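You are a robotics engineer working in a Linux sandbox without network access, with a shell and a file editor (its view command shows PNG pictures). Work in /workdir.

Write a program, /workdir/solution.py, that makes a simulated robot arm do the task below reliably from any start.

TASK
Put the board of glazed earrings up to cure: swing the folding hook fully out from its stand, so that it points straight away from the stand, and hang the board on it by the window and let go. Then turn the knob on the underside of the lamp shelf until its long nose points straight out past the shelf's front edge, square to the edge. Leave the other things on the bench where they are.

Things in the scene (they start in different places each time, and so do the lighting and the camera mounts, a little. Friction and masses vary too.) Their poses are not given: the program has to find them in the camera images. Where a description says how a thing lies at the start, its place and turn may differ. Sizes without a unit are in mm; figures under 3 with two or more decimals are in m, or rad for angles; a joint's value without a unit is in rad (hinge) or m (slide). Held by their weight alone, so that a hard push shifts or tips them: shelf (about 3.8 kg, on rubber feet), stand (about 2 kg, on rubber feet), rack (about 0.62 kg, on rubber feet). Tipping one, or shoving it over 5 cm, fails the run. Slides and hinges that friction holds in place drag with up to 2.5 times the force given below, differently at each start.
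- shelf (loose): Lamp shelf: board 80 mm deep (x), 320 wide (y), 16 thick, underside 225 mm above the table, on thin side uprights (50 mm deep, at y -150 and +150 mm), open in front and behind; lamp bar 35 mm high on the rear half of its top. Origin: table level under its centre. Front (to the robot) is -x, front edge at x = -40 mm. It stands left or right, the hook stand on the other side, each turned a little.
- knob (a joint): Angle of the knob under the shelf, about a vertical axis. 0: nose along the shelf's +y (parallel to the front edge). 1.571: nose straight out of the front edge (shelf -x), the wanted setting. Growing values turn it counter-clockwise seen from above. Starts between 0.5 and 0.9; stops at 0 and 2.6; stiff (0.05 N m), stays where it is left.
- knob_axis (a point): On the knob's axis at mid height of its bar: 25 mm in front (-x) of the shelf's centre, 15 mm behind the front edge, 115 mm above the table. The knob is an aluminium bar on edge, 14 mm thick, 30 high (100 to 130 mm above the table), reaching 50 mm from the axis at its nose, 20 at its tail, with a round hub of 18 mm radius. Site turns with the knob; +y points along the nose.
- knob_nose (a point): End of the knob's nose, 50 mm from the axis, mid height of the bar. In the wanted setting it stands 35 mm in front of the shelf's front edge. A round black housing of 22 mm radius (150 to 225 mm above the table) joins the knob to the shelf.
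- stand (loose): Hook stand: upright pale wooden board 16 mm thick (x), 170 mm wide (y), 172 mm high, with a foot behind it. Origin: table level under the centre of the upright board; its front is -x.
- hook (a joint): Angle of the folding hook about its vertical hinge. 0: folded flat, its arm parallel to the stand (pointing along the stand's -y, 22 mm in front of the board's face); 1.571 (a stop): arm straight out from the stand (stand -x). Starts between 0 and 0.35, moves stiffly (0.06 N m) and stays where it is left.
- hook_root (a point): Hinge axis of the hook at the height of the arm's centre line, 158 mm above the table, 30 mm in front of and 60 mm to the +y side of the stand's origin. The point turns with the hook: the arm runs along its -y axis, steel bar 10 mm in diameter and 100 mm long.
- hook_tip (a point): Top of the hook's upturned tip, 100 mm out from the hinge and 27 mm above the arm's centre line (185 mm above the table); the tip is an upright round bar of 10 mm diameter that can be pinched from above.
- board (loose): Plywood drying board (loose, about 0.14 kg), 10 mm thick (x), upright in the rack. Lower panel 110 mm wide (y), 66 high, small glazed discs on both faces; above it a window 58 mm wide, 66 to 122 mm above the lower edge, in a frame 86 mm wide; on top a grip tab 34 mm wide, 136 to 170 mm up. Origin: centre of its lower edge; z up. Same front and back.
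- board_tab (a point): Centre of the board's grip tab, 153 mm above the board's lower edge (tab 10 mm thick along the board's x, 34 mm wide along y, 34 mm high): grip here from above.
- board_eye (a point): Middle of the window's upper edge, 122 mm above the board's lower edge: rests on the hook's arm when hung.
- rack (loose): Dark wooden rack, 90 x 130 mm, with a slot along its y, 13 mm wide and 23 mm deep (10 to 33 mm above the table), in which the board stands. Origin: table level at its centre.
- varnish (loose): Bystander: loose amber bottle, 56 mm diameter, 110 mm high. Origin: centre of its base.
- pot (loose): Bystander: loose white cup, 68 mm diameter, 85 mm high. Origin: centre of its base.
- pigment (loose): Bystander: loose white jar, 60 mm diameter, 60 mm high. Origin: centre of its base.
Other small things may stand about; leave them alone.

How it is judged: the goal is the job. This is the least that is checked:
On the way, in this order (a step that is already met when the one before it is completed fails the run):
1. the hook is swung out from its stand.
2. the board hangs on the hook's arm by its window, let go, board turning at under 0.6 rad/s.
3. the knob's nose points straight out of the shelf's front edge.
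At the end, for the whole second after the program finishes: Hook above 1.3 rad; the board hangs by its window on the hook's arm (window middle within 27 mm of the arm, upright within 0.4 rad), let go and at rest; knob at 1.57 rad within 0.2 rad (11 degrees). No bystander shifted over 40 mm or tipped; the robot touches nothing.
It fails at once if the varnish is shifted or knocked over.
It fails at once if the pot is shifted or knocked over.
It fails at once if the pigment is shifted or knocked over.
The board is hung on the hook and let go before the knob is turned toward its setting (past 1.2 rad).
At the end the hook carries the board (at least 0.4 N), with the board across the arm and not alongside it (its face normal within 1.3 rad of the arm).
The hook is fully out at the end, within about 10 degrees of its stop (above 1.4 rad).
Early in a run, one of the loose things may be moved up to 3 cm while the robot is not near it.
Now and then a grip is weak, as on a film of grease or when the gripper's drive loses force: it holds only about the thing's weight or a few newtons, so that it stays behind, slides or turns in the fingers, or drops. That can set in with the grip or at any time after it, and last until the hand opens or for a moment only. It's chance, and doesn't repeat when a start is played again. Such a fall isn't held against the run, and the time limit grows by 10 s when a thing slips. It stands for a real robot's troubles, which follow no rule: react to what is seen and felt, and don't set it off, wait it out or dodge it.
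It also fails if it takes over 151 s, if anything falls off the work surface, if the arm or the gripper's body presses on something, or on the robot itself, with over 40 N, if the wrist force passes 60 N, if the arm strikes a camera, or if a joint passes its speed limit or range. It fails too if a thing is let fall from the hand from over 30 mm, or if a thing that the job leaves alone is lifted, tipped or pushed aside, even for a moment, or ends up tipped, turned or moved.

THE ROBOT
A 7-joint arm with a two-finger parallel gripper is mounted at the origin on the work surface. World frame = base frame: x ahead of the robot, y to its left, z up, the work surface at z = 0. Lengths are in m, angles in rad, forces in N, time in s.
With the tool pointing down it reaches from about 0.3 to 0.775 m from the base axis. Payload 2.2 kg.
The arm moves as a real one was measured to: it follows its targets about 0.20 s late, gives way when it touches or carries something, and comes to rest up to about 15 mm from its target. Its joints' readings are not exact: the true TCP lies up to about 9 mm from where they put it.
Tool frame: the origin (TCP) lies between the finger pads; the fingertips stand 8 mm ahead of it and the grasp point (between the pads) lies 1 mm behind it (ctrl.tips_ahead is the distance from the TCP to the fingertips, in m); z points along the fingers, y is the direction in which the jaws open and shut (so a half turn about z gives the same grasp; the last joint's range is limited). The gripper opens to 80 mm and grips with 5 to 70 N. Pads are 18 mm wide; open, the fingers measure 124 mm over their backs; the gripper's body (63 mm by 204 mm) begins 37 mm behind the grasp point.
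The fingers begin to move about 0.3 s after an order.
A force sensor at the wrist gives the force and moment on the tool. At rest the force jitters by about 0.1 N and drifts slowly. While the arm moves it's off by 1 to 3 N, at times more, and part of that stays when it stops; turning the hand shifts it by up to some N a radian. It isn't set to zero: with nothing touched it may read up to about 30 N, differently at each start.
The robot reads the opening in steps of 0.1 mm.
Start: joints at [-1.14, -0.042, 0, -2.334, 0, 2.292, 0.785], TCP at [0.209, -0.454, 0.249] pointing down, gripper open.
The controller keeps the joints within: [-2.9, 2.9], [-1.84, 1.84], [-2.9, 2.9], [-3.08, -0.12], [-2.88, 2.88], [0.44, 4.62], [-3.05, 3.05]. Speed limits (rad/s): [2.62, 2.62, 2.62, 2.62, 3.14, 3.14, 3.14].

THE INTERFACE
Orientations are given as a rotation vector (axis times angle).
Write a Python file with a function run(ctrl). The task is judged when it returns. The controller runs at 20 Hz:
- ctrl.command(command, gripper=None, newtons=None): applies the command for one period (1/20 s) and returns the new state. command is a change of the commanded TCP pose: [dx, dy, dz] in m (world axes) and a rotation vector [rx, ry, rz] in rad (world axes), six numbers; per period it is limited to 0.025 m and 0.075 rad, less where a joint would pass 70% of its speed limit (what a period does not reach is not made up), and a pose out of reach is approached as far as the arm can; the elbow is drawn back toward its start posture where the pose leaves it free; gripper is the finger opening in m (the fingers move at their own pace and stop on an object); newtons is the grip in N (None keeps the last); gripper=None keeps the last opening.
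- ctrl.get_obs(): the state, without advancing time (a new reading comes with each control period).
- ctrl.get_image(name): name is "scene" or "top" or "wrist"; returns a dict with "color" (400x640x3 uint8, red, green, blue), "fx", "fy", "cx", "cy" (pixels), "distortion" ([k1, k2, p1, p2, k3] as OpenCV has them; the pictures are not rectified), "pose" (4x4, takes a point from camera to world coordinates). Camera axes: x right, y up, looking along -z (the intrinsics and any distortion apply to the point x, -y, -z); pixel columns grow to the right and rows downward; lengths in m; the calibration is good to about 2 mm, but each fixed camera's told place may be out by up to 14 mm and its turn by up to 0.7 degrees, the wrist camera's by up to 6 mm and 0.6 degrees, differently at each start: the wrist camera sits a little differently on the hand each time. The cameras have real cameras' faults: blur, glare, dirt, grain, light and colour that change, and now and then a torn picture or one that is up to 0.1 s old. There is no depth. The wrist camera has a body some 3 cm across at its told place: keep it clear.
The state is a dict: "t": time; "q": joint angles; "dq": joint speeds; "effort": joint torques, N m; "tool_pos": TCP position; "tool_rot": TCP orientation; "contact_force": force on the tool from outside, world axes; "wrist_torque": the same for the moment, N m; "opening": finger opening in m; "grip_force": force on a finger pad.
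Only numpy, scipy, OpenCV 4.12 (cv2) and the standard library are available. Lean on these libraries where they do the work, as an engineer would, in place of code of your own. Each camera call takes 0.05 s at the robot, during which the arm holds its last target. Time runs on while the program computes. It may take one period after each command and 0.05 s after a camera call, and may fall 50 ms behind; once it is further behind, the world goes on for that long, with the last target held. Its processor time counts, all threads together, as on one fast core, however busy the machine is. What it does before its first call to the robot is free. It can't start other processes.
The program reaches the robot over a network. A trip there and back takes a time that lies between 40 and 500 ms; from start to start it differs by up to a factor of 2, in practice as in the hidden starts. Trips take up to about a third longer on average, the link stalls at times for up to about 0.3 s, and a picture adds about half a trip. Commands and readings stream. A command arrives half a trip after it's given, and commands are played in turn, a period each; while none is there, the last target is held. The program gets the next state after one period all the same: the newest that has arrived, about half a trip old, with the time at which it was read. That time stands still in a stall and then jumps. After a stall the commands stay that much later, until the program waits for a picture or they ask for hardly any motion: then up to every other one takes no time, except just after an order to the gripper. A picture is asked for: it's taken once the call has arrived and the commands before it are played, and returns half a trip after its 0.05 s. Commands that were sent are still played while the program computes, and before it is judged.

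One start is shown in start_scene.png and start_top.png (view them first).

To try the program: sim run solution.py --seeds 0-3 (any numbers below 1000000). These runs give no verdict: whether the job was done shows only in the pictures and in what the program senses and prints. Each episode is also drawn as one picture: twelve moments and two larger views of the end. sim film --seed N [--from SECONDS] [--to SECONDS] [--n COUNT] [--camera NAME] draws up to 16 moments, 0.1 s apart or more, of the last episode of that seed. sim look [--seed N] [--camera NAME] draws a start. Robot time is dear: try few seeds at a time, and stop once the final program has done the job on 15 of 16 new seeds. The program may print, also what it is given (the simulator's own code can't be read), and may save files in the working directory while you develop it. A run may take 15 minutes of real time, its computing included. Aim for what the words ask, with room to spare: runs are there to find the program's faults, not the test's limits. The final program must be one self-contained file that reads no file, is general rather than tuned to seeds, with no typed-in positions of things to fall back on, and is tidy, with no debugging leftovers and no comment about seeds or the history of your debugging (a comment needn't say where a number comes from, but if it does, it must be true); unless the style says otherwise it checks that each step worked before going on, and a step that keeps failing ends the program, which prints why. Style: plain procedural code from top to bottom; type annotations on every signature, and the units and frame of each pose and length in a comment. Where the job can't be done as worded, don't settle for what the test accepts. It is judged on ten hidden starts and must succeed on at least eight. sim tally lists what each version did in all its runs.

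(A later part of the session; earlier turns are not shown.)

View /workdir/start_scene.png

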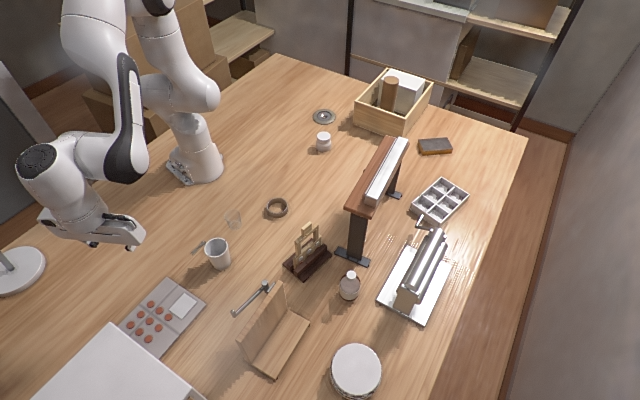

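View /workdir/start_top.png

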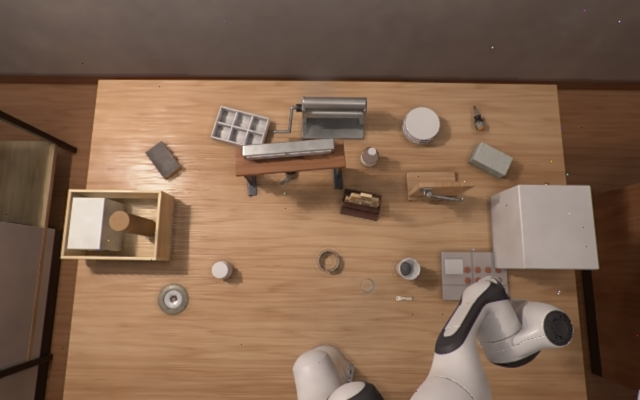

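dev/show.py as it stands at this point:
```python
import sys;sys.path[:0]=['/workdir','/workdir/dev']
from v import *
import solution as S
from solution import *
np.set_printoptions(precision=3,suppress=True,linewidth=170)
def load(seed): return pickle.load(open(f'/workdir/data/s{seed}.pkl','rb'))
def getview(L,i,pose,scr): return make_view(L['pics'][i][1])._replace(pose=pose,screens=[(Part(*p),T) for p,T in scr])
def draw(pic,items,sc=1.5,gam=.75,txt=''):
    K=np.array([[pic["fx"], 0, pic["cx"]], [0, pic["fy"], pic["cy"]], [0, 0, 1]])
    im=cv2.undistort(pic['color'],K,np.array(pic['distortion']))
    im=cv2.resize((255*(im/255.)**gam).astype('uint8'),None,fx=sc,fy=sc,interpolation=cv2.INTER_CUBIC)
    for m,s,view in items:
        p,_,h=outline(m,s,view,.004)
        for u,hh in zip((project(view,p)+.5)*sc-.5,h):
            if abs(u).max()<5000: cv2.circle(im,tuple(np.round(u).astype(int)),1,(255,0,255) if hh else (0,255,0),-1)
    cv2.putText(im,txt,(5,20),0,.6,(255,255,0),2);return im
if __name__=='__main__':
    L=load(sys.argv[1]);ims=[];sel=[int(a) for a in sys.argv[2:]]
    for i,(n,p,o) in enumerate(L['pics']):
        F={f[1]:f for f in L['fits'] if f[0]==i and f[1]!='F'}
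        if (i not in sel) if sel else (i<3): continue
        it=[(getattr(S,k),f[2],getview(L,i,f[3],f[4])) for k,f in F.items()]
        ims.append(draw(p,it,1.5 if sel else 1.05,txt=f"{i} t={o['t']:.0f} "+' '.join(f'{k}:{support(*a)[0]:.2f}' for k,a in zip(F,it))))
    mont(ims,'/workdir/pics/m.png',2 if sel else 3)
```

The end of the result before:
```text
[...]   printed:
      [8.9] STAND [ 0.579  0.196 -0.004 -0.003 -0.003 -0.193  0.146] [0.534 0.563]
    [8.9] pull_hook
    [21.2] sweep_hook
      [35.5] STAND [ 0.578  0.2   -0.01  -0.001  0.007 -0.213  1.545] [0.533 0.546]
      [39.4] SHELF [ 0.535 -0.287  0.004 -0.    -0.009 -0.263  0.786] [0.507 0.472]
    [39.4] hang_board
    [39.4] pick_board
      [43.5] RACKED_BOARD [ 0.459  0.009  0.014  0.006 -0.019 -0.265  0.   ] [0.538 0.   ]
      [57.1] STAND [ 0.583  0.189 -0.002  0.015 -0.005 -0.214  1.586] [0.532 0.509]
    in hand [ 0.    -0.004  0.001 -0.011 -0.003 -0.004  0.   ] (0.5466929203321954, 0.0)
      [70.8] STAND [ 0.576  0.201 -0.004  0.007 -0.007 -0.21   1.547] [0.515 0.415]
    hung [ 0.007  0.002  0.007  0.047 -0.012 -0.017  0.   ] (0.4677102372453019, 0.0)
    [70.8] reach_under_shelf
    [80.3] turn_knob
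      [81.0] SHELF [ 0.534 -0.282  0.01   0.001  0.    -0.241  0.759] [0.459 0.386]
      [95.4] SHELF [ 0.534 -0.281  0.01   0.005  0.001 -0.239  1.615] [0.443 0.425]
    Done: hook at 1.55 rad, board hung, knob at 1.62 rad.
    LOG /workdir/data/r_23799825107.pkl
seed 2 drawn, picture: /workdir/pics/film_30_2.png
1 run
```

```bash
cd /workdir; python3 dev/show.py 2; cat > dev/tr.py <<'E'
import sys;sys.path.insert(0,'dev')
from show import *
L=load(sys.argv[1]);log=L['log']
if len(sys.argv)==2:
  ev=L['ev']+[('end',len(log),log[-1][2]['t'])]
  for (n,i,t),(_,j,t2) in zip(ev,ev[1:]):
    if j<=i: print('--',n);continue
    F=np.array([l[2]['contact_force'] for l in log[max(0,i-1):j]]);d=F-F[0];l=log[j-1];e=twist(l[3],tool_pose(l[2]))
    print(f'{t:6.1f} {t2-t:4.1f} {n:9s} p',l[3][:3,3],'e',(e[:3]*1e3).round(1),f'{np.linalg.norm(e[3:]):.3f} dF',d[np.linalg.norm(d,axis=1).argmax()].round(1),f"op {l[2]['opening']*1e3:.1f} g{l[2]['grip_force']:.0f}",l[2]['q'].round(1))
else:
  a,b=map(float,sys.argv[2:4]);st=int(sys.argv[4]) if len(sys.argv)>4 else 3
  W=[l for l in log if a<=l[2]['t']<=b]
  for l in W[::st]: o=l[2];print(f"{o['t']:.2f}",(l[3][:3,3]*1e3).round(1),(o['tool_pos']*1e3).round(1),(o['contact_force']-W[0][2]['contact_force']).round(1),f"op {o['opening']*1e3:.1f} g{o['grip_force']:.0f}")
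E
python3 dev/tr.py 2
```

View /workdir/pics/film_30_2.png

View /workdir/pics/m.png

```text
   1.9  5.5 move      p [0.411 0.268 0.3  ] e [-35.6 -96.8   4.6] 0.109 dF [-1.1 -1.  -3.6] op 80.5 g0 [-0.3 -0.8  0.9 -2.8  0.4  2.5  1.4]
   7.3  1.6 settle    p [0.411 0.268 0.3  ] e [-2.6 -6.5 -2.8] 0.024 dF [1.9 0.  1.9] op 80.5 g0 [-0.4 -0.5  1.1 -2.6  0.   2.6  1.7]
   8.9  0.5 pull_hook p [0.411 0.268 0.3  ] e [-3.1 -5.5 -3.7] 0.022 dF [ 0.2 -0.1 -0. ] op 80.5 g0 [-0.3 -0.5  1.  -2.6 -0.1  2.6  1.8]
   9.4  1.1 move      p [0.527 0.167 0.211] e [-74.2  45.5  58.6] 0.320 dF [-1.8  1.   0.7] op 36.0 g0 [-0.3 -0.2  0.8 -2.5 -0.1  2.5  1.7]
  10.5  2.2 settle    p [0.527 0.167 0.211] e [ 1.9  0.5 -1. ] 0.001 dF [ 0.5 -3.4  1.6] op 34.0 g0 [-0.   0.2  0.3 -2.2 -0.1  2.3  1.4]
  12.8  1.0 move      p [0.527 0.167 0.172] e [-0.4 -0.6 30.5] 0.015 dF [ 0.1 -0.5  0.1] op 34.0 g0 [ 0.1  0.2  0.2 -2.2 -0.1  2.3  1.4]
  13.8  3.5 settle    p [0.527 0.167 0.172] e [1.2 0.1 2.4] 0.003 dF [-2.6 -0.8  8.2] op 34.0 g4 [ 0.2  0.2  0.1 -2.2 -0.   2.4  1.4]
  17.3  1.2 set_jaws  p [0.527 0.167 0.172] e [ 3.3 -5.5  2.5] 0.012 dF [ 3.8  4.5 -4.6] op 9.9 g12 [ 0.2  0.2  0.  -2.2 -0.   2.4  1.4]
  18.5  2.7 move      p [0.479 0.203 0.172] e [-2.7 -4.6  2.1] 0.011 dF [-3.7 -6.   4.3] op 9.4 g22 [ 0.4  0.1  0.  -2.3 -0.   2.5  1.5]
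-- sweep_hook
  21.2  1.1 set_jaws  p [0.479 0.203 0.172] e [-11.3  -2.1   2.4] 0.020 dF [-7.  -3.4  6.3] op 33.3 g6 [ 0.4  0.1  0.  -2.4 -0.   2.5  1.5]
  22.3  1.9 move      p [0.492 0.211 0.195] e [ -9.    9.7 -12.4] 0.015 dF [  8.8   6.3 -13.1] op 34.0 g0 [ 0.4  0.2  0.1 -2.3 -0.   2.5  0.9]
  24.2  0.9 move      p [0.492 0.211 0.158] e [-8.3  7.8 22.7] 0.011 dF [ 0.5  0.2 -0.3] op 34.0 g0 [ 0.4  0.2  0.1 -2.3 -0.   2.5  0.9]
  25.2  2.2 move      p [0.481 0.291 0.158] e [ -3.9 -32.   -3. ] 0.025 dF [-2.4 -2.6 -0.8] op 34.0 g1 [ 0.5  0.2  0.  -2.2  0.   2.5  1.4]
  27.3  2.6 settle    p [0.481 0.291 0.158] e [ 2.8 -2.3 -2.1] 0.007 dF [ 3.9 -3.8 -2.9] op 34.0 g2 [ 0.5  0.3  0.  -2.2  0.   2.5  1.5]
  29.9  0.5 move      p [0.477 0.278 0.158] e [ 6.7 11.2 -2.1] 0.007 dF [ 0.3 -0.1  0.3] op 34.0 g2 [ 0.5  0.3  0.  -2.2  0.   2.5  1.5]
  30.4  1.2 move      p [0.477 0.278 0.235] e [  7.1  12.2 -38.8] 0.007 dF [-2.   5.   2.5] op 34.0 g0 [ 0.5  0.2  0.  -2.2  0.   2.4  1.5]
  31.6  1.0 move      p [0.418 0.258 0.3  ] e [ 59.1  31.3 -46.9] 0.359 dF [ 0.1  1.7 -0.6] op 65.5 g0 [ 0.6  0.1  0.  -2.2 -0.2  2.4  1.7]
  32.6  2.8 settle    p [0.418 0.258 0.3  ] e [ 0.8  1.  -0.7] 0.001 dF [-1.7  2.4  1.8] op 80.1 g0 [ 0.5 -0.3  0.1 -2.5 -0.6  2.6  2.1]
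  35.5  2.7 move      p [ 0.334 -0.222  0.31 ] e [16.2 86.8  3.3] 0.029 dF [1.1 3.1 1.2] op 80.1 g0 [ 0.1 -0.9 -0.6 -3.  -0.8  2.7  1.2]
  38.1  1.3 settle    p [ 0.334 -0.222  0.31 ] e [-4.4  4.4  1.4] 0.035 dF [-2.7 -1.4  0.4] op 80.1 g0 [ 0.  -0.9 -0.9 -2.9 -0.8  2.7  1. ]
-- hang_board
  39.4  1.2 pick_board p [ 0.334 -0.222  0.31 ] e [-3.3  4.4  0.3] 0.031 dF [-0.1 -0.6 -0.2] op 80.1 g0 [ 0.  -0.9 -0.9 -2.9 -0.8  2.7  1. ]
  40.6  1.5 move      p [0.358 0.043 0.3  ] e [ -9.3 -91.   13.3] 0.140 dF [ 1.  -3.8  1.4] op 80.1 g0 [ 0.2 -0.9 -0.4 -3.  -0.6  2.5  1.3]
  42.1  2.4 settle    p [0.358 0.043 0.3  ] e [-4.8 -0.9 -0.6] 0.042 dF [ 2.7 -2.3 -0.5] op 80.1 g0 [ 0.3 -0.8 -0.2 -2.9 -0.4  2.4  1.5]
  44.5  1.6 move      p [0.457 0.009 0.312] e [-38.8   5.8  -0.7] 0.477 dF [-2.5  0.  -0.4] op 40.0 g0 [ 0.6 -0.5 -0.5 -2.6 -0.3  2.3  0.2]
  46.2  1.1 move      p [0.457 0.009 0.207] e [-3.7 -1.2 70.5] 0.025 dF [-1.6 -2.4 -1.5] op 40.0 g0 [ 0.5 -0.3 -0.5 -2.5 -0.1  2.2 -0.4]
  47.2  1.6 settle    p [0.457 0.009 0.207] e [1.1 0.2 2.1] 0.002 dF [-0.3 -1.8  1. ] op 40.0 g0 [ 0.3 -0.1 -0.3 -2.5 -0.   2.4 -0.5]
  48.8  1.0 move      p [0.457 0.009 0.162] e [ 0.1  0.3 26.7] 0.005 dF [1.1 0.1 0.9] op 40.0 g0 [ 0.2 -0.1 -0.2 -2.5 -0.   2.5 -0.5]
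  49.9  0.8 settle    p [0.457 0.009 0.162] e [-0.   0.2 -0.6] 0.003 dF [-0.1 -1.6 -0.7] op 40.0 g0 [ 0.2  0.  -0.2 -2.6  0.   2.6 -0.5]
  50.6  1.2 set_jaws  p [0.457 0.009 0.162] e [ 0.1  0.3 -0.6] 0.004 dF [-0.5  0.1  0.5] op 9.7 g50 [ 0.1  0.  -0.1 -2.6  0.   2.6 -0.5]
  51.8  1.6 move      p [0.457 0.009 0.197] e [ 1.3  0.5 -9.7] 0.019 dF [-0.8 -1.1 -2.3] op 9.7 g50 [ 0.1 -0.1 -0.1 -2.5  0.   2.5 -0.5]
  53.4  2.2 move      p [0.438 0.289 0.339] e [  0.  -81.3  -5.3] 0.038 dF [ 0.6 -1.9  2.9] op 9.7 g50 [ 0.2 -0.2  0.2 -2.3  0.   2.1 -0.2]
  55.6  1.5 settle    p [0.438 0.289 0.339] e [-1.  -3.9 -7.5] 0.035 dF [-2.   4.2  2.3] op 9.7 g50 [ 0.4 -0.1  0.2 -2.2  0.   2.1 -0.1]
  57.1  2.0 move      p [0.441 0.283 0.22 ] e [ 0.2  2.8 38. ] 0.033 dF [-2.   1.2  1.2] op 9.7 g50 [ 0.4  0.   0.1 -2.2  0.   2.3 -0. ]
  59.1  0.6 settle    p [0.441 0.283 0.22 ] e [1.4 1.6 0.4] 0.027 dF [-0.8 -1.4 -0.3] op 9.7 g50 [ 0.5  0.1  0.1 -2.3  0.   2.4 -0. ]
  59.7  2.5 move      p [0.525 0.264 0.211] e [-20.9   7.5   4.2] 0.036 dF [-1.1 -0.1  0.1] op 9.7 g50 [ 0.5  0.2  0.  -2.1  0.   2.4 -0.1]
  62.2  0.9 move      p [0.525 0.264 0.186] e [-4.5  2.2 18.3] 0.028 dF [0.7 1.2 0.4] op 9.7 g50 [ 0.5  0.2  0.  -2.1  0.   2.4 -0.1]
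  63.1  1.5 settle    p [0.525 0.264 0.186] e [-1.7  1.4  6.4] 0.017 dF [-3.1 -1.2  8. ] op 9.7 g50 [ 0.5  0.3  0.  -2.1  0.   2.4 -0.1]
  64.6  1.1 set_jaws  p [0.525 0.264 0.186] e [-2.6  2.5  2.3] 0.014 dF [-12.6  -1.5   7.2] op 35.4 g1 [ 0.5  0.3  0.  -2.1  0.   2.4 -0.1]
  65.6  1.0 move      p [0.525 0.264 0.236] e [  5.4   3.8 -37.8] 0.023 dF [ 3.1  0.1 -3.9] op 35.8 g0 [ 0.5  0.3  0.  -2.1  0.   2.4 -0.1]
  66.7  0.6 move      p [0.525 0.264 0.236] e [ 7.1  5.1 -7.5] 0.027 dF [-1.4  0.7  1.9] op 35.8 g0 [ 0.5  0.2  0.  -2.   0.   2.3 -0.1]
  67.3  2.0 move      p [0.423 0.254 0.3  ] e [ 35.6   9.  -21. ] 0.377 dF [ 2.5 -0.3  0.4] op 80.1 g0 [ 0.5 -0.1  0.1 -2.4 -0.5  2.6  1.6]
  69.3  1.5 settle    p [0.423 0.254 0.3  ] e [11.   4.6 -6.7] 0.031 dF [ 0.5  2.4 -2.3] op 80.1 g0 [ 0.4 -0.2  0.2 -2.5 -0.6  2.6  2. ]
  70.8  0.7 reach_under_shelf p [0.423 0.254 0.3  ] e [11.1  4.6 -6.7] 0.030 dF [ 0.1 -0.1  0.1] op 80.1 g0 [ 0.4 -0.2  0.2 -2.5 -0.6  2.6  2. ]
  71.4  3.1 move      p [ 0.37  -0.195  0.31 ] e [8.4 3.2 5.5] 0.467 dF [ 0.2 -4.7  0.4] op 80.1 g0 [ 0.3 -0.5 -0.7 -2.5 -0.4  2.1 -1.6]
  74.5  2.0 move      p [ 0.397 -0.209  0.2  ] e [ 0.2  4.8 39.2] 0.276 dF [0.9 1.4 1.2] op 80.1 g0 [-0.9 -0.2  0.2 -2.9 -0.6  3.4 -1.9]
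  76.5  1.3 move      p [ 0.43  -0.204  0.168] e [-15.5   0.8  32. ] 0.133 dF [0.9 0.3 1.8] op 80.1 g0 [-1.   0.   0.7 -2.9  0.6  3.7 -2.6]
  77.8  2.6 settle    p [ 0.43  -0.204  0.168] e [ 3.5 -0.9  0.7] 0.022 dF [ 0.  -0.9  2.5] op 80.1 g0 [-0.3  0.2  0.1 -2.8  0.7  3.8 -2.5]
-- turn_knob
  81.0  2.0 move      p [ 0.447 -0.23   0.128] e [-11.7  19.5  34. ] 0.046 dF [-1.2  1.  -0.2] op 80.1 g0 [-0.2  0.3  0.  -2.8  0.6  3.8 -2.4]
  83.0  1.8 settle    p [ 0.447 -0.23   0.128] e [-0.1  0.7  0. ] 0.004 dF [-0.5 -2.1  0.9] op 80.1 g0 [-0.2  0.4 -0.1 -2.7  0.4  3.8 -2.3]
  84.8  1.0 move      p [ 0.473 -0.254  0.128] e [-15.8  15.2   1.3] 0.004 dF [-0.8 -0.2  1. ] op 80.1 g0 [-0.1  0.4 -0.2 -2.7  0.4  3.8 -2.3]
  85.8  0.7 settle    p [ 0.473 -0.254  0.128] e [-0.2  1.2 -0.2] 0.003 dF [ 1.1 -0.1  0.9] op 80.1 g0 [-0.1  0.4 -0.2 -2.6  0.4  3.7 -2.3]
  86.5  2.1 move      p [ 0.44  -0.285  0.128] e [17.8 13.  -4.3] 0.011 dF [1.6 3.5 3.1] op 80.1 g1 [-0.2  0.4 -0.2 -2.6  0.3  3.8 -2.3]
  88.6  3.5 settle    p [ 0.44  -0.285  0.128] e [-1.9 -0.4 -0.9] 0.004 dF [ 4.  -1.  -4.4] op 80.1 g1 [-0.3  0.4 -0.2 -2.7  0.2  3.8 -2.3]
  92.1  0.9 move      p [ 0.43  -0.251  0.128] e [ 12.  -28.1   1.4] 0.006 dF [-1.1 -1.5  1.1] op 80.1 g0 [-0.3  0.4 -0.2 -2.7  0.2  3.8 -2.3]
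  93.0  1.8 move      p [ 0.43  -0.204  0.168] e [-2.8 -4.3  2. ] 0.010 dF [ 0.3 -0.7  1.8] op 80.1 g0 [-0.   0.2 -0.2 -2.8  0.6  3.8 -2.4]
```

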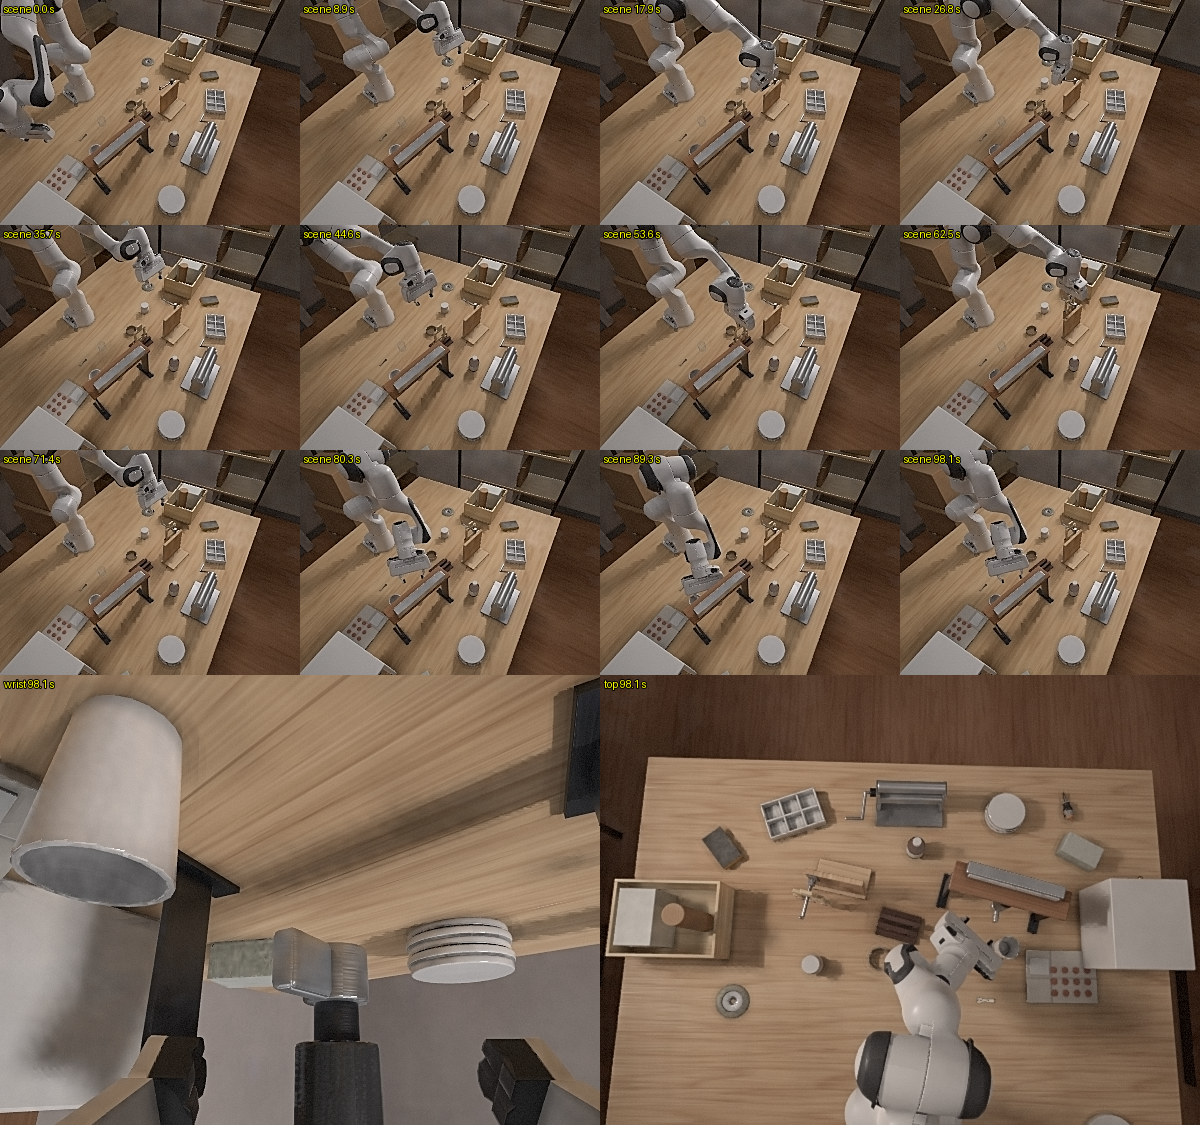

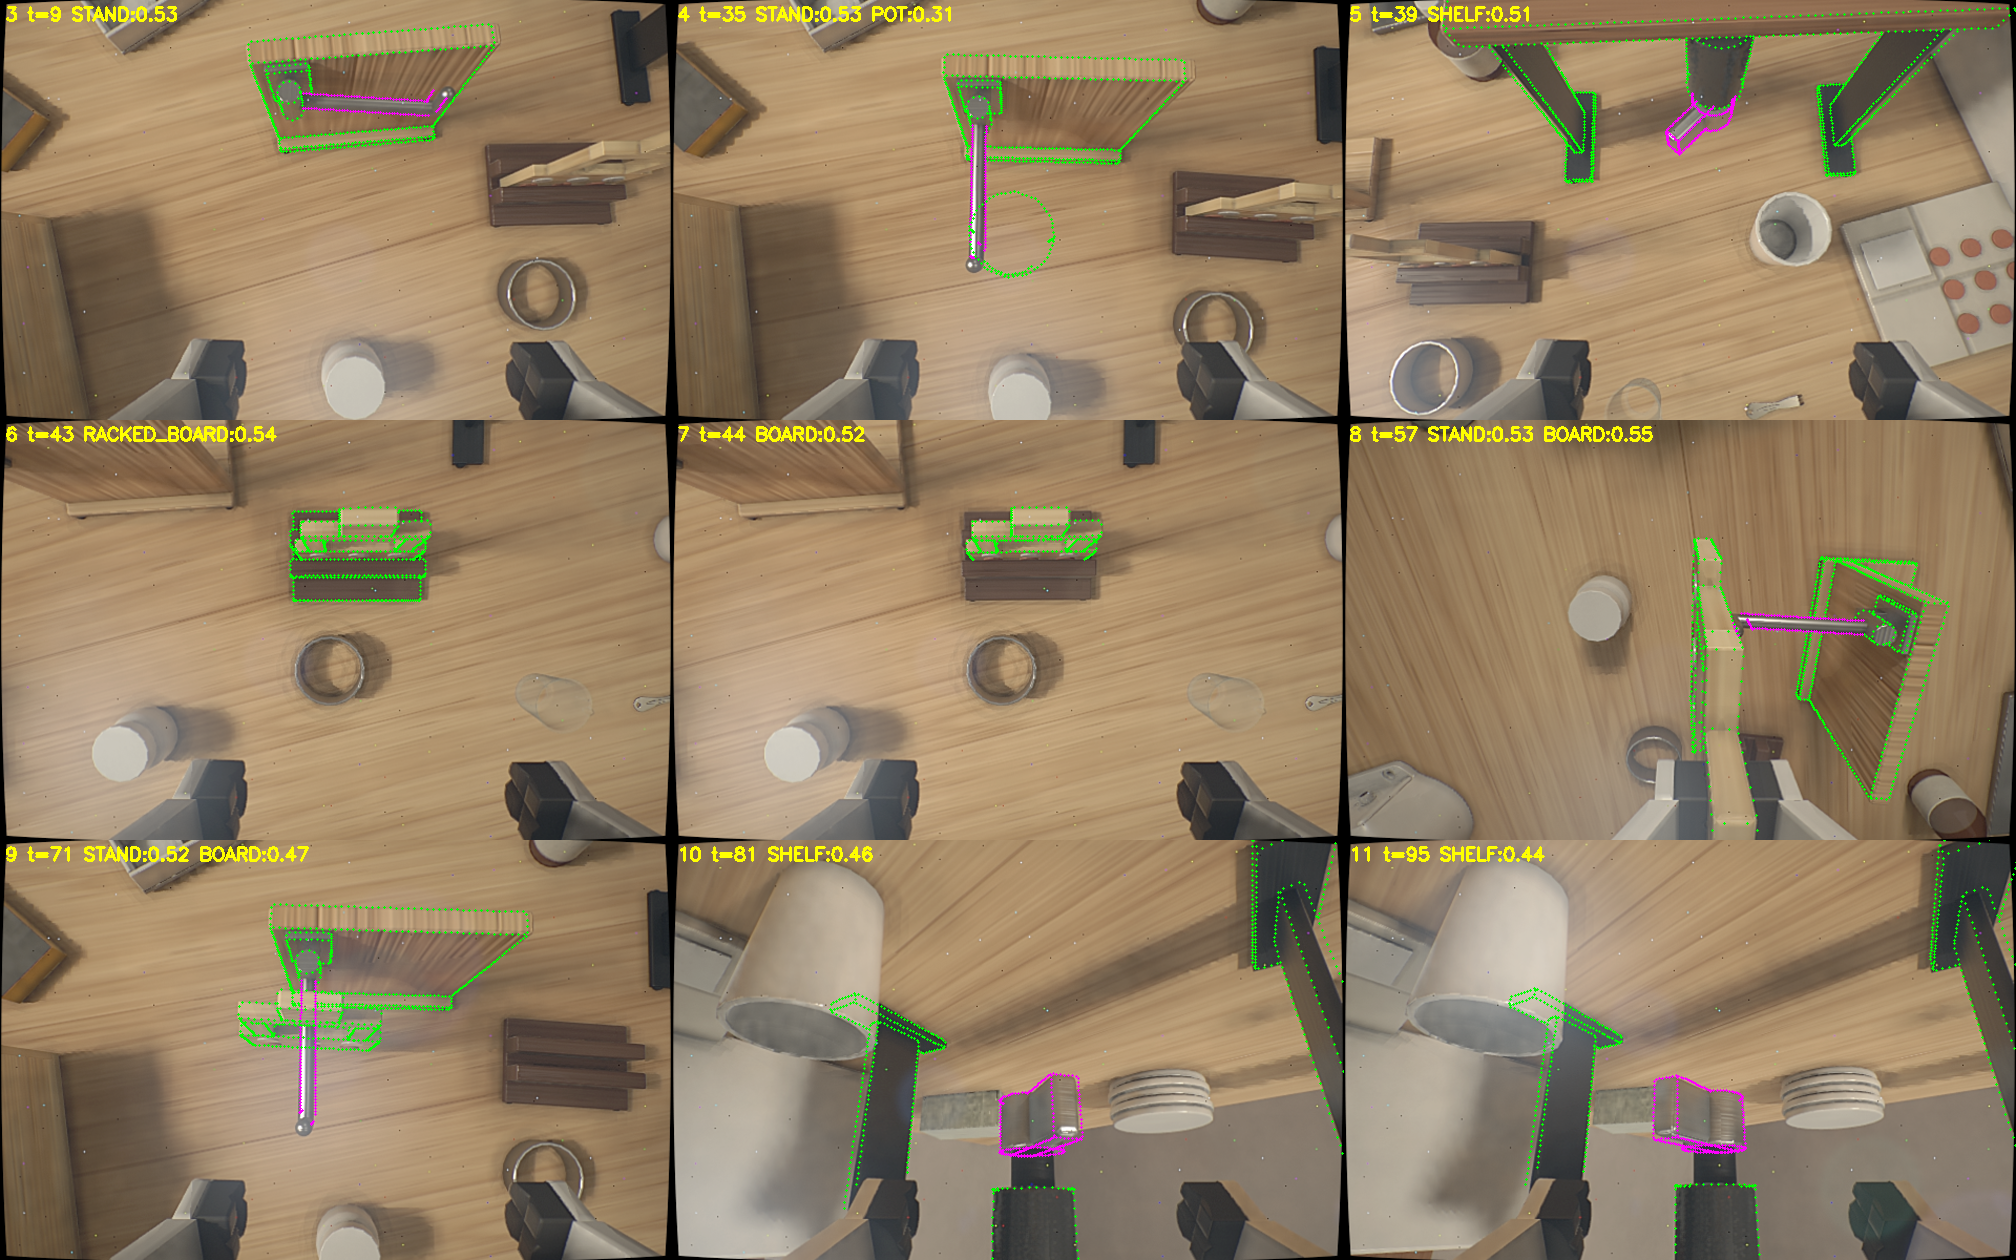

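```bash
cd /workdir; python3 dev/tr.py 2 13 24 4; echo; python3 dev/tr.py 2 62 67 2; echo;  python3 dev/tr.py 2 86 93 4; sim film --seed 2 --from 66.5 --to 69.5 --n 6 --camera wrist
```

```text
13.03 [527.  167.  204.7] [528.7 167.5 209. ] [0. 0. 0.] op 34.0 g0
13.22 [527.1 167.  195.1] [528.7 167.4 208.9] [-0.1 -0.   0.1] op 34.0 g0
13.43 [527.1 167.  185.4] [528.7 167.4 208.8] [-0.2 -0.1  0.1] op 34.0 g0
13.63 [527.1 166.9 175.9] [528.6 167.  208.1] [ 0.2 -0.1  0.5] op 34.0 g0
13.83 [527.1 166.9 172.2] [526.7 166.3 202.7] [ 0.1 -0.4  0.4] op 34.0 g0
14.03 [527.1 166.9 172.2] [525.6 166.1 193.6] [-0.4 -0.2 -0. ] op 34.0 g0
14.23 [527.1 166.9 172.2] [525.2 166.1 183.8] [-0.3  0.4 -0.3] op 34.0 g0
14.43 [527.1 166.9 172.2] [525.3 166.1 180.3] [0.2 0.1 0.1] op 34.0 g0
14.63 [527.1 166.9 172.2] [525.4 166.2 180.1] [0.1 0.3 0.4] op 34.0 g0
14.82 [527.1 166.9 172.2] [525.4 166.2 179.9] [-0.   0.2  0.1] op 34.0 g0
15.03 [527.1 166.9 172.2] [525.7 166.4 179.8] [-0.5 -0.1  0.3] op 34.0 g0
15.23 [527.1 166.9 172.2] [527.3 167.3 175. ] [-1.1  0.1  3.8] op 34.0 g2
15.43 [527.1 166.9 172.2] [527.5 167.3 174.9] [-2.  -0.6  5.3] op 34.0 g2
15.63 [527.1 166.9 172.2] [527.6 167.2 174.8] [-2.2 -0.4  5.8] op 34.0 g3
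15.83 [527.1 166.9 172.2] [527.7 167.2 174.8] [-2.1 -0.7  5.8] op 34.0 g3
16.03 [527.1 166.9 172.2] [527.9 167.2 174.8] [-2.3 -0.7  6.2] op 34.0 g3
16.23 [527.1 166.9 172.2] [528.  167.1 174.8] [-2.2 -0.7  6.6] op 34.0 g3
16.43 [527.1 166.9 172.2] [528.1 167.1 174.8] [-2.1 -0.7  6.8] op 34.0 g3
16.63 [527.1 166.9 172.2] [528.2 167.1 174.7] [-2.5 -0.6  7.3] op 34.0 g3
16.83 [527.1 166.9 172.2] [528.3 167.  174.7] [-2.2 -0.9  7.4] op 34.0 g4
17.03 [527.1 166.9 172.2] [528.3 167.  174.7] [-2.3 -1.1  7.2] op 34.0 g4
17.23 [527.1 166.9 172.2] [528.3 167.  174.6] [-2.3 -0.9  8.4] op 34.0 g4
17.43 [527.1 166.9 172.2] [528.3 167.  174.6] [-2.6 -1.2  8.7] op 34.0 g4
17.63 [527.1 166.9 172.2] [528.4 167.  174.6] [-2.5 -1.2  8.7] op 34.0 g4
17.83 [527.1 166.9 172.2] [528.4 167.  174.6] [-2.5 -1.1  8.8] op 34.0 g4
18.03 [527.1 166.9 172.2] [528.5 167.2 174.6] [-1.6  0.9  9. ] op 32.8 g5
18.23 [527.1 166.9 172.2] [529.4 165.2 174.7] [-2.  -5.   9.8] op 16.3 g12
18.43 [527.1 166.9 172.2] [530.4 161.4 174.7] [-2.3 -3.6  9.5] op 9.9 g12
18.62 [526.6 167.1 172.2] [530.4 161.4 174.7] [-2.  -3.7  9.4] op 9.9 g12
18.83 [520.8 169.5 172.2] [530.4 161.4 174.7] [-2.1 -3.6  9.5] op 9.9 g12
18.97 [513.8 172.8 172.2] [530.4 161.4 174.7] [-2.1 -3.4  9.4] op 9.9 g12
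19.23 [507.  176.8 172.1] [530.1 161.6 174.6] [-0.2 -4.9  9.4] op 9.9 g12
19.43 [500.6 181.2 172.1] [529.  162.  174.6] [ 0.5 -5.4  9. ] op 9.9 g12
19.63 [494.5 186.1 172.1] [525.9 162.9 174.4] [ 0.9 -7.9  9.5] op 9.6 g14
19.83 [488.9 191.4 172.1] [518.9 164.6 173.4] [ 0.1 -9.2  9.8] op 9.6 g16
20.03 [483.6 197.2 172. ] [511.5 167.2 172.8] [-1.  -9.8 10.9] op 9.6 g17
20.23 [479.7 202.1 172. ] [503.6 171.2 172.7] [-0.7 -9.  10.8] op 9.6 g17
20.43 [479.4 202.5 172. ] [496.2 177.9 174. ] [ -2.3 -11.   12.5] op 9.4 g27
20.63 [479.4 202.5 172. ] [489.1 183.9 174.1] [-3.6 -8.8 13.1] op 9.4 g21
20.83 [479.4 202.5 172. ] [481.5 191.8 174.1] [-6.3 -9.4 13.4] op 9.4 g21
21.03 [479.4 202.5 172. ] [477.1 197.4 174.1] [-6.  -7.8 13.7] op 9.4 g21
21.23 [479.4 202.5 172. ] [476.7 197.9 174.1] [-5.4 -8.  12.9] op 9.4 g22
21.43 [479.4 202.5 172. ] [476.7 197.9 174.1] [-5.3 -8.1 12.9] op 9.4 g22
21.63 [479.4 202.5 172. ] [476.7 197.9 174.1] [-5.4 -8.2 12.9] op 9.4 g22
21.83 [479.4 202.5 172. ] [476.7 198.  174.1] [-5.3 -8.5 12.8] op 9.3 g28
22.03 [479.4 202.5 172. ] [476.3 198.3 174. ] [-10.  -10.   16.9] op 12.0 g8
22.23 [479.4 202.5 172. ] [470.1 199.  174. ] [-13.5  -9.9  18.3] op 29.8 g9
22.43 [479.5 202.6 172.1] [467.1 202.5 174.3] [-9.6 -6.6 13.4] op 33.9 g7
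22.62 [481.2 203.8 175.4] [466.5 203.9 174.3] [-8.7 -6.3 12.7] op 33.9 g6
22.83 [485.5 207.  183.7] [466.5 204.  174.3] [-9.  -6.  12.6] op 33.9 g6
23.02 [489.7 210.1 192.1] [466.4 204.2 174.3] [-8.8 -6.1 12.9] op 33.9 g6
23.23 [491.4 211.4 195.3] [466.4 205.3 174.5] [-3.3 -3.4  7.9] op 33.9 g4
23.43 [491.5 211.4 195.5] [469.7 207.5 175.2] [ 0.3 -0.7  0.7] op 34.0 g0
23.62 [491.5 211.4 195.5] [476.3 216.5 177.9] [0.7 1.  0.3] op 34.0 g0
23.82 [491.5 211.4 195.5] [481.  220.9 181.7] [0.1 0.1 0.9] op 34.0 g0

62.02 [523.3 264.3 211.8] [497.8 272.8 217.6] [0. 0. 0.] op 9.7 g50
62.12 [524.7 264.  211.4] [501.6 272.  216.3] [-0.4 -0.2  0.1] op 9.7 g50
62.22 [524.8 264.  211.2] [505.2 271.1 215.1] [-0.2 -0.2 -0.1] op 9.7 g50
62.33 [524.8 264.  209.8] [509.7 270.  213.7] [-0.3 -0.   0.1] op 9.7 g50
62.43 [524.8 264.  206.5] [513.4 269.  212.5] [-0.1  0.4  0.2] op 9.7 g50
62.53 [524.8 264.1 202.7] [517.  268.  211.4] [-0.2  0.3  0.7] op 9.7 g50
62.62 [524.9 264.1 198.8] [519.5 267.2 210.6] [-0.4 -0.3  0.2] op 9.7 g50
62.73 [524.9 264.2 195. ] [521.1 266.9 210. ] [-0.   0.1  0.4] op 9.7 g50
62.83 [524.9 264.2 191.1] [521.4 266.9 209.5] [-0.1  0.1  0.3] op 9.7 g50
62.92 [524.9 264.3 187.8] [521.2 266.8 208.3] [0.1 0.7 0.6] op 9.7 g50
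63.03 [525.  264.3 186.4] [520.7 266.6 205.8] [0.3 0.9 0.5] op 9.7 g50
63.13 [525.  264.3 186.3] [520.1 266.2 202.7] [ 0.3 -0.   1.4] op 9.7 g50
63.23 [525.  264.3 186.3] [519.5 265.8 199.5] [-0.8 -0.6  0.8] op 9.7 g50
63.33 [525.  264.3 186.3] [519.2 265.3 195.7] [-0.2  0.4  0.2] op 9.7 g50
63.43 [525.  264.3 186.3] [519.4 265.1 192.6] [-3.2 -0.7  9. ] op 9.7 g50
63.52 [525.  264.3 186.3] [519.9 265.2 192.9] [-0.4  0.2  2.4] op 9.7 g50
63.62 [525.  264.3 186.3] [520.1 265.2 192.9] [-0.8 -0.   3. ] op 9.7 g50
63.72 [525.  264.3 186.3] [520.1 265.2 192.9] [-0.9  0.   2.7] op 9.7 g50
63.83 [525.  264.3 186.3] [520.1 265.2 192.9] [-0.7 -0.1  2.8] op 9.7 g50
63.92 [525.  264.3 186.3] [520.1 265.2 192.9] [-0.8  0.   2.8] op 9.7 g50
64.03 [525.  264.3 186.3] [520.1 265.2 192.9] [-0.8  0.1  2.8] op 9.7 g50
64.13 [525.  264.3 186.3] [520.1 265.2 192.9] [-1.  -0.   2.8] op 9.7 g50
64.23 [525.  264.3 186.3] [520.3 265.2 192.7] [-2.3 -0.4  6.1] op 9.7 g50
64.33 [525.  264.3 186.3] [521.5 265.4 192.7] [-1.7  0.   5.8] op 9.7 g50
64.43 [525.  264.3 186.3] [522.6 265.6 192.7] [-1.9 -0.3  6.7] op 9.7 g50
64.53 [525.  264.3 186.3] [523.1 265.6 192.7] [-1.8 -0.6  6.5] op 9.7 g50
64.63 [525.  264.3 186.3] [523.3 265.7 192.7] [-2.  -0.3  6.4] op 9.7 g50
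64.73 [525.  264.3 186.3] [523.3 265.7 192.7] [-2.1 -0.4  6.5] op 9.7 g50
64.82 [525.  264.3 186.3] [523.3 265.7 192.7] [-1.9 -0.5  6.4] op 9.7 g50
64.93 [525.  264.3 186.3] [523.3 265.7 192.7] [-2.  -0.5  6.4] op 9.7 g50
65.03 [525.  264.3 186.3] [523.6 265.7 192.6] [-2.1 -0.4  6.7] op 9.9 g20
65.12 [525.  264.3 186.3] [523.7 265.8 192.6] [-1.9 -0.3  6.3] op 9.9 g20
65.23 [525.  264.3 186.3] [523.7 265.8 192.6] [-1.8 -0.3  6.4] op 9.9 g20
65.33 [525.  264.3 186.3] [523.5 265.5 191.4] [-0.8  0.5  2. ] op 14.6 g0
65.42 [525.  264.3 186.3] [523.4 265.  188.3] [-1.1  0.1  2.5] op 23.1 g0
65.53 [525.  264.3 186.3] [521.9 266.7 188.5] [-2.8  0.9  4.4] op 33.1 g1
65.63 [525.  264.3 186.3] [522.3 266.7 188.7] [-2.6  0.5  4.3] op 35.4 g1
65.73 [525.  264.3 186.6] [522.3 266.7 188.7] [-2.8  0.5  4.6] op 35.6 g1
65.83 [525.  264.3 188.4] [522.3 266.7 188.7] [-3.2  0.6  4.7] op 35.6 g1
65.93 [525.  264.3 193. ] [522.3 266.7 188.7] [-3.3  0.7  4.5] op 35.6 g1
66.03 [525.  264.3 200.2] [522.3 266.7 188.7] [-3.1  0.6  4.5] op 35.6 g1
66.12 [525.  264.3 209. ] [522.3 266.7 188.7] [-3.2  0.9  4.5] op 35.6 g1
66.22 [525.  264.3 218.1] [522.3 266.7 188.7] [-3.3  0.6  4.5] op 35.6 g1
66.33 [525.  264.3 226.3] [522.6 266.7 188.9] [-0.5  0.4  1.7] op 35.6 g0
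66.43 [525.  264.3 232.3] [523.9 266.1 189.8] [-0.4 -1.3  1.2] op 35.8 g0
66.53 [525.  264.3 235.4] [526.5 266.4 192.2] [0.2 0.5 0.8] op 35.8 g0
66.63 [525.  264.3 236.3] [529.5 267.7 196.3] [0.2 0.9 1.2] op 35.8 g0
66.73 [525.  264.3 236.3] [531.3 268.7 202.4] [0.2 0.2 1.4] op 35.8 g0
66.83 [525.  264.3 236.3] [532.3 269.3 210.6] [-0.8  1.3  2.3] op 35.8 g0
66.93 [525.  264.3 236.3] [532.7 269.6 218.8] [-0.6  0.3  2.2] op 35.8 g0

86.03 [ 472.8 -254.   128.2] [ 465.4 -245.9  129.4] [0. 0. 0.] op 80.1 g0
86.23 [ 472.8 -254.   128.2] [ 471.3 -251.   129.1] [0.5 0.8 0.3] op 80.1 g0
86.42 [ 472.8 -254.   128.2] [ 472.6 -252.5  128.3] [0.8 0.1 0.2] op 80.1 g0
86.63 [ 472.6 -254.2  128.2] [ 472.5 -253.   127.8] [ 0.5 -0.2  0.1] op 80.1 g0
86.83 [ 469.9 -257.2  128.2] [ 472.5 -253.4  128. ] [ 0.3  0.1 -0.1] op 80.1 g0
87.03 [ 466.6 -260.8  128.2] [ 472.6 -253.5  128. ] [ 0.2  0.3 -0.1] op 80.1 g0
87.23 [ 462.3 -263.1  128.1] [ 472.5 -254.2  128.1] [ 0.2 -0.  -0. ] op 80.1 g0
87.42 [ 458.  -265.5  128.1] [ 471.9 -256.6  128.2] [ 0.  -0.1  0.2] op 80.1 g0
87.63 [ 453.9 -268.3  128.1] [ 470.8 -259.8  128. ] [ 0.1  0.1 -0.1] op 80.1 g0
87.83 [ 450.1 -271.4  128.1] [ 468.7 -263.6  127.5] [0.5 0.3 0.4] op 80.1 g0
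88.02 [ 446.7 -274.9  128.1] [ 468.3 -264.2  126.9] [1.4 2.4 2.9] op 80.1 g1
88.23 [ 443.7 -278.8  128.1] [ 467.5 -264.9  126.4] [1.7 3.2 3.1] op 80.1 g2
88.43 [ 441.3 -283.   128.1] [ 463.2 -267.7  125.1] [1.6 3.5 2.1] op 80.1 g2
88.62 [ 440.4 -284.7  128.1] [ 458.2 -271.7  123.8] [1.2 2.9 3. ] op 80.1 g1
88.83 [ 440.4 -284.7  128.1] [ 454.6 -274.9  123.5] [2.  4.1 2.2] op 80.1 g2
89.03 [ 440.4 -284.7  128.1] [ 452.  -277.4  123.4] [1.6 4.  2.3] op 80.1 g2
89.22 [ 440.4 -284.7  128.1] [ 450.1 -279.2  123.4] [2.1 3.6 1.6] op 80.1 g2
89.43 [ 440.4 -284.7  128.1] [ 450.  -279.3  123.3] [2.  3.4 1.3] op 80.1 g2
89.63 [ 440.4 -284.7  128.1] [ 450.  -279.3  123.3] [1.7 3.3 1.3] op 80.1 g2
89.83 [ 440.4 -284.7  128.1] [ 449.8 -279.4  123.3] [2.9 3.4 0.6] op 80.1 g2
90.03 [ 440.4 -284.7  128.1] [ 445.  -283.9  123.8] [ 4.7  2.8 -0.4] op 80.1 g2
90.23 [ 440.4 -284.7  128.1] [ 442.3 -285.7  124.2] [ 3.7  2.7 -1.2] op 80.1 g1
90.43 [ 440.4 -284.7  128.1] [ 441.5 -285.5  124.4] [ 3.4  2.4 -0.7] op 80.1 g1
90.63 [ 440.4 -284.7  128.1] [ 441.3 -285.4  124.4] [ 3.4  2.4 -0.7] op 80.1 g1
90.83 [ 440.4 -284.7  128.1] [ 441.3 -285.4  124.3] [ 3.4  2.3 -0.7] op 80.1 g1
91.03 [ 440.4 -284.7  128.1] [ 440.3 -285.2  125.2] [ 2.8  1.9 -1.6] op 80.1 g1
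91.22 [ 440.4 -284.7  128.1] [ 438.7 -285.   126.4] [ 2.2  1.7 -1.2] op 80.1 g1
91.43 [ 440.4 -284.7  128.1] [ 438.3 -284.9  126.6] [ 2.4  1.7 -1.3] op 80.1 g1
91.62 [ 440.4 -284.7  128.1] [ 438.3 -285.   126.6] [ 2.7  1.6 -1.2] op 80.1 g1
91.83 [ 440.4 -284.7  128.1] [ 438.4 -285.   126.7] [ 1.9  1.7 -1.5] op 80.1 g1
92.03 [ 440.4 -284.7  128.1] [ 438.5 -285.1  127.2] [ 1.2  1.4 -1.3] op 80.1 g1
92.22 [ 442.4 -282.6  128.1] [ 438.5 -285.2  127.3] [ 1.6  1.3 -1.6] op 80.1 g1
92.42 [ 451.6 -272.5  128.1] [ 438.5 -285.2  127.3] [ 1.7  1.3 -1.5] op 80.1 g1
92.62 [ 442.7 -262.4  128.2] [ 438.5 -285.1  127.3] [ 1.2  1.2 -1.3] op 80.1 g1
92.83 [ 432.6 -253.2  128.2] [ 439.6 -283.9  128.2] [ 0.2  0.1 -0. ] op 80.1 g0
picture: /workdir/pics/part_0_2.png
```

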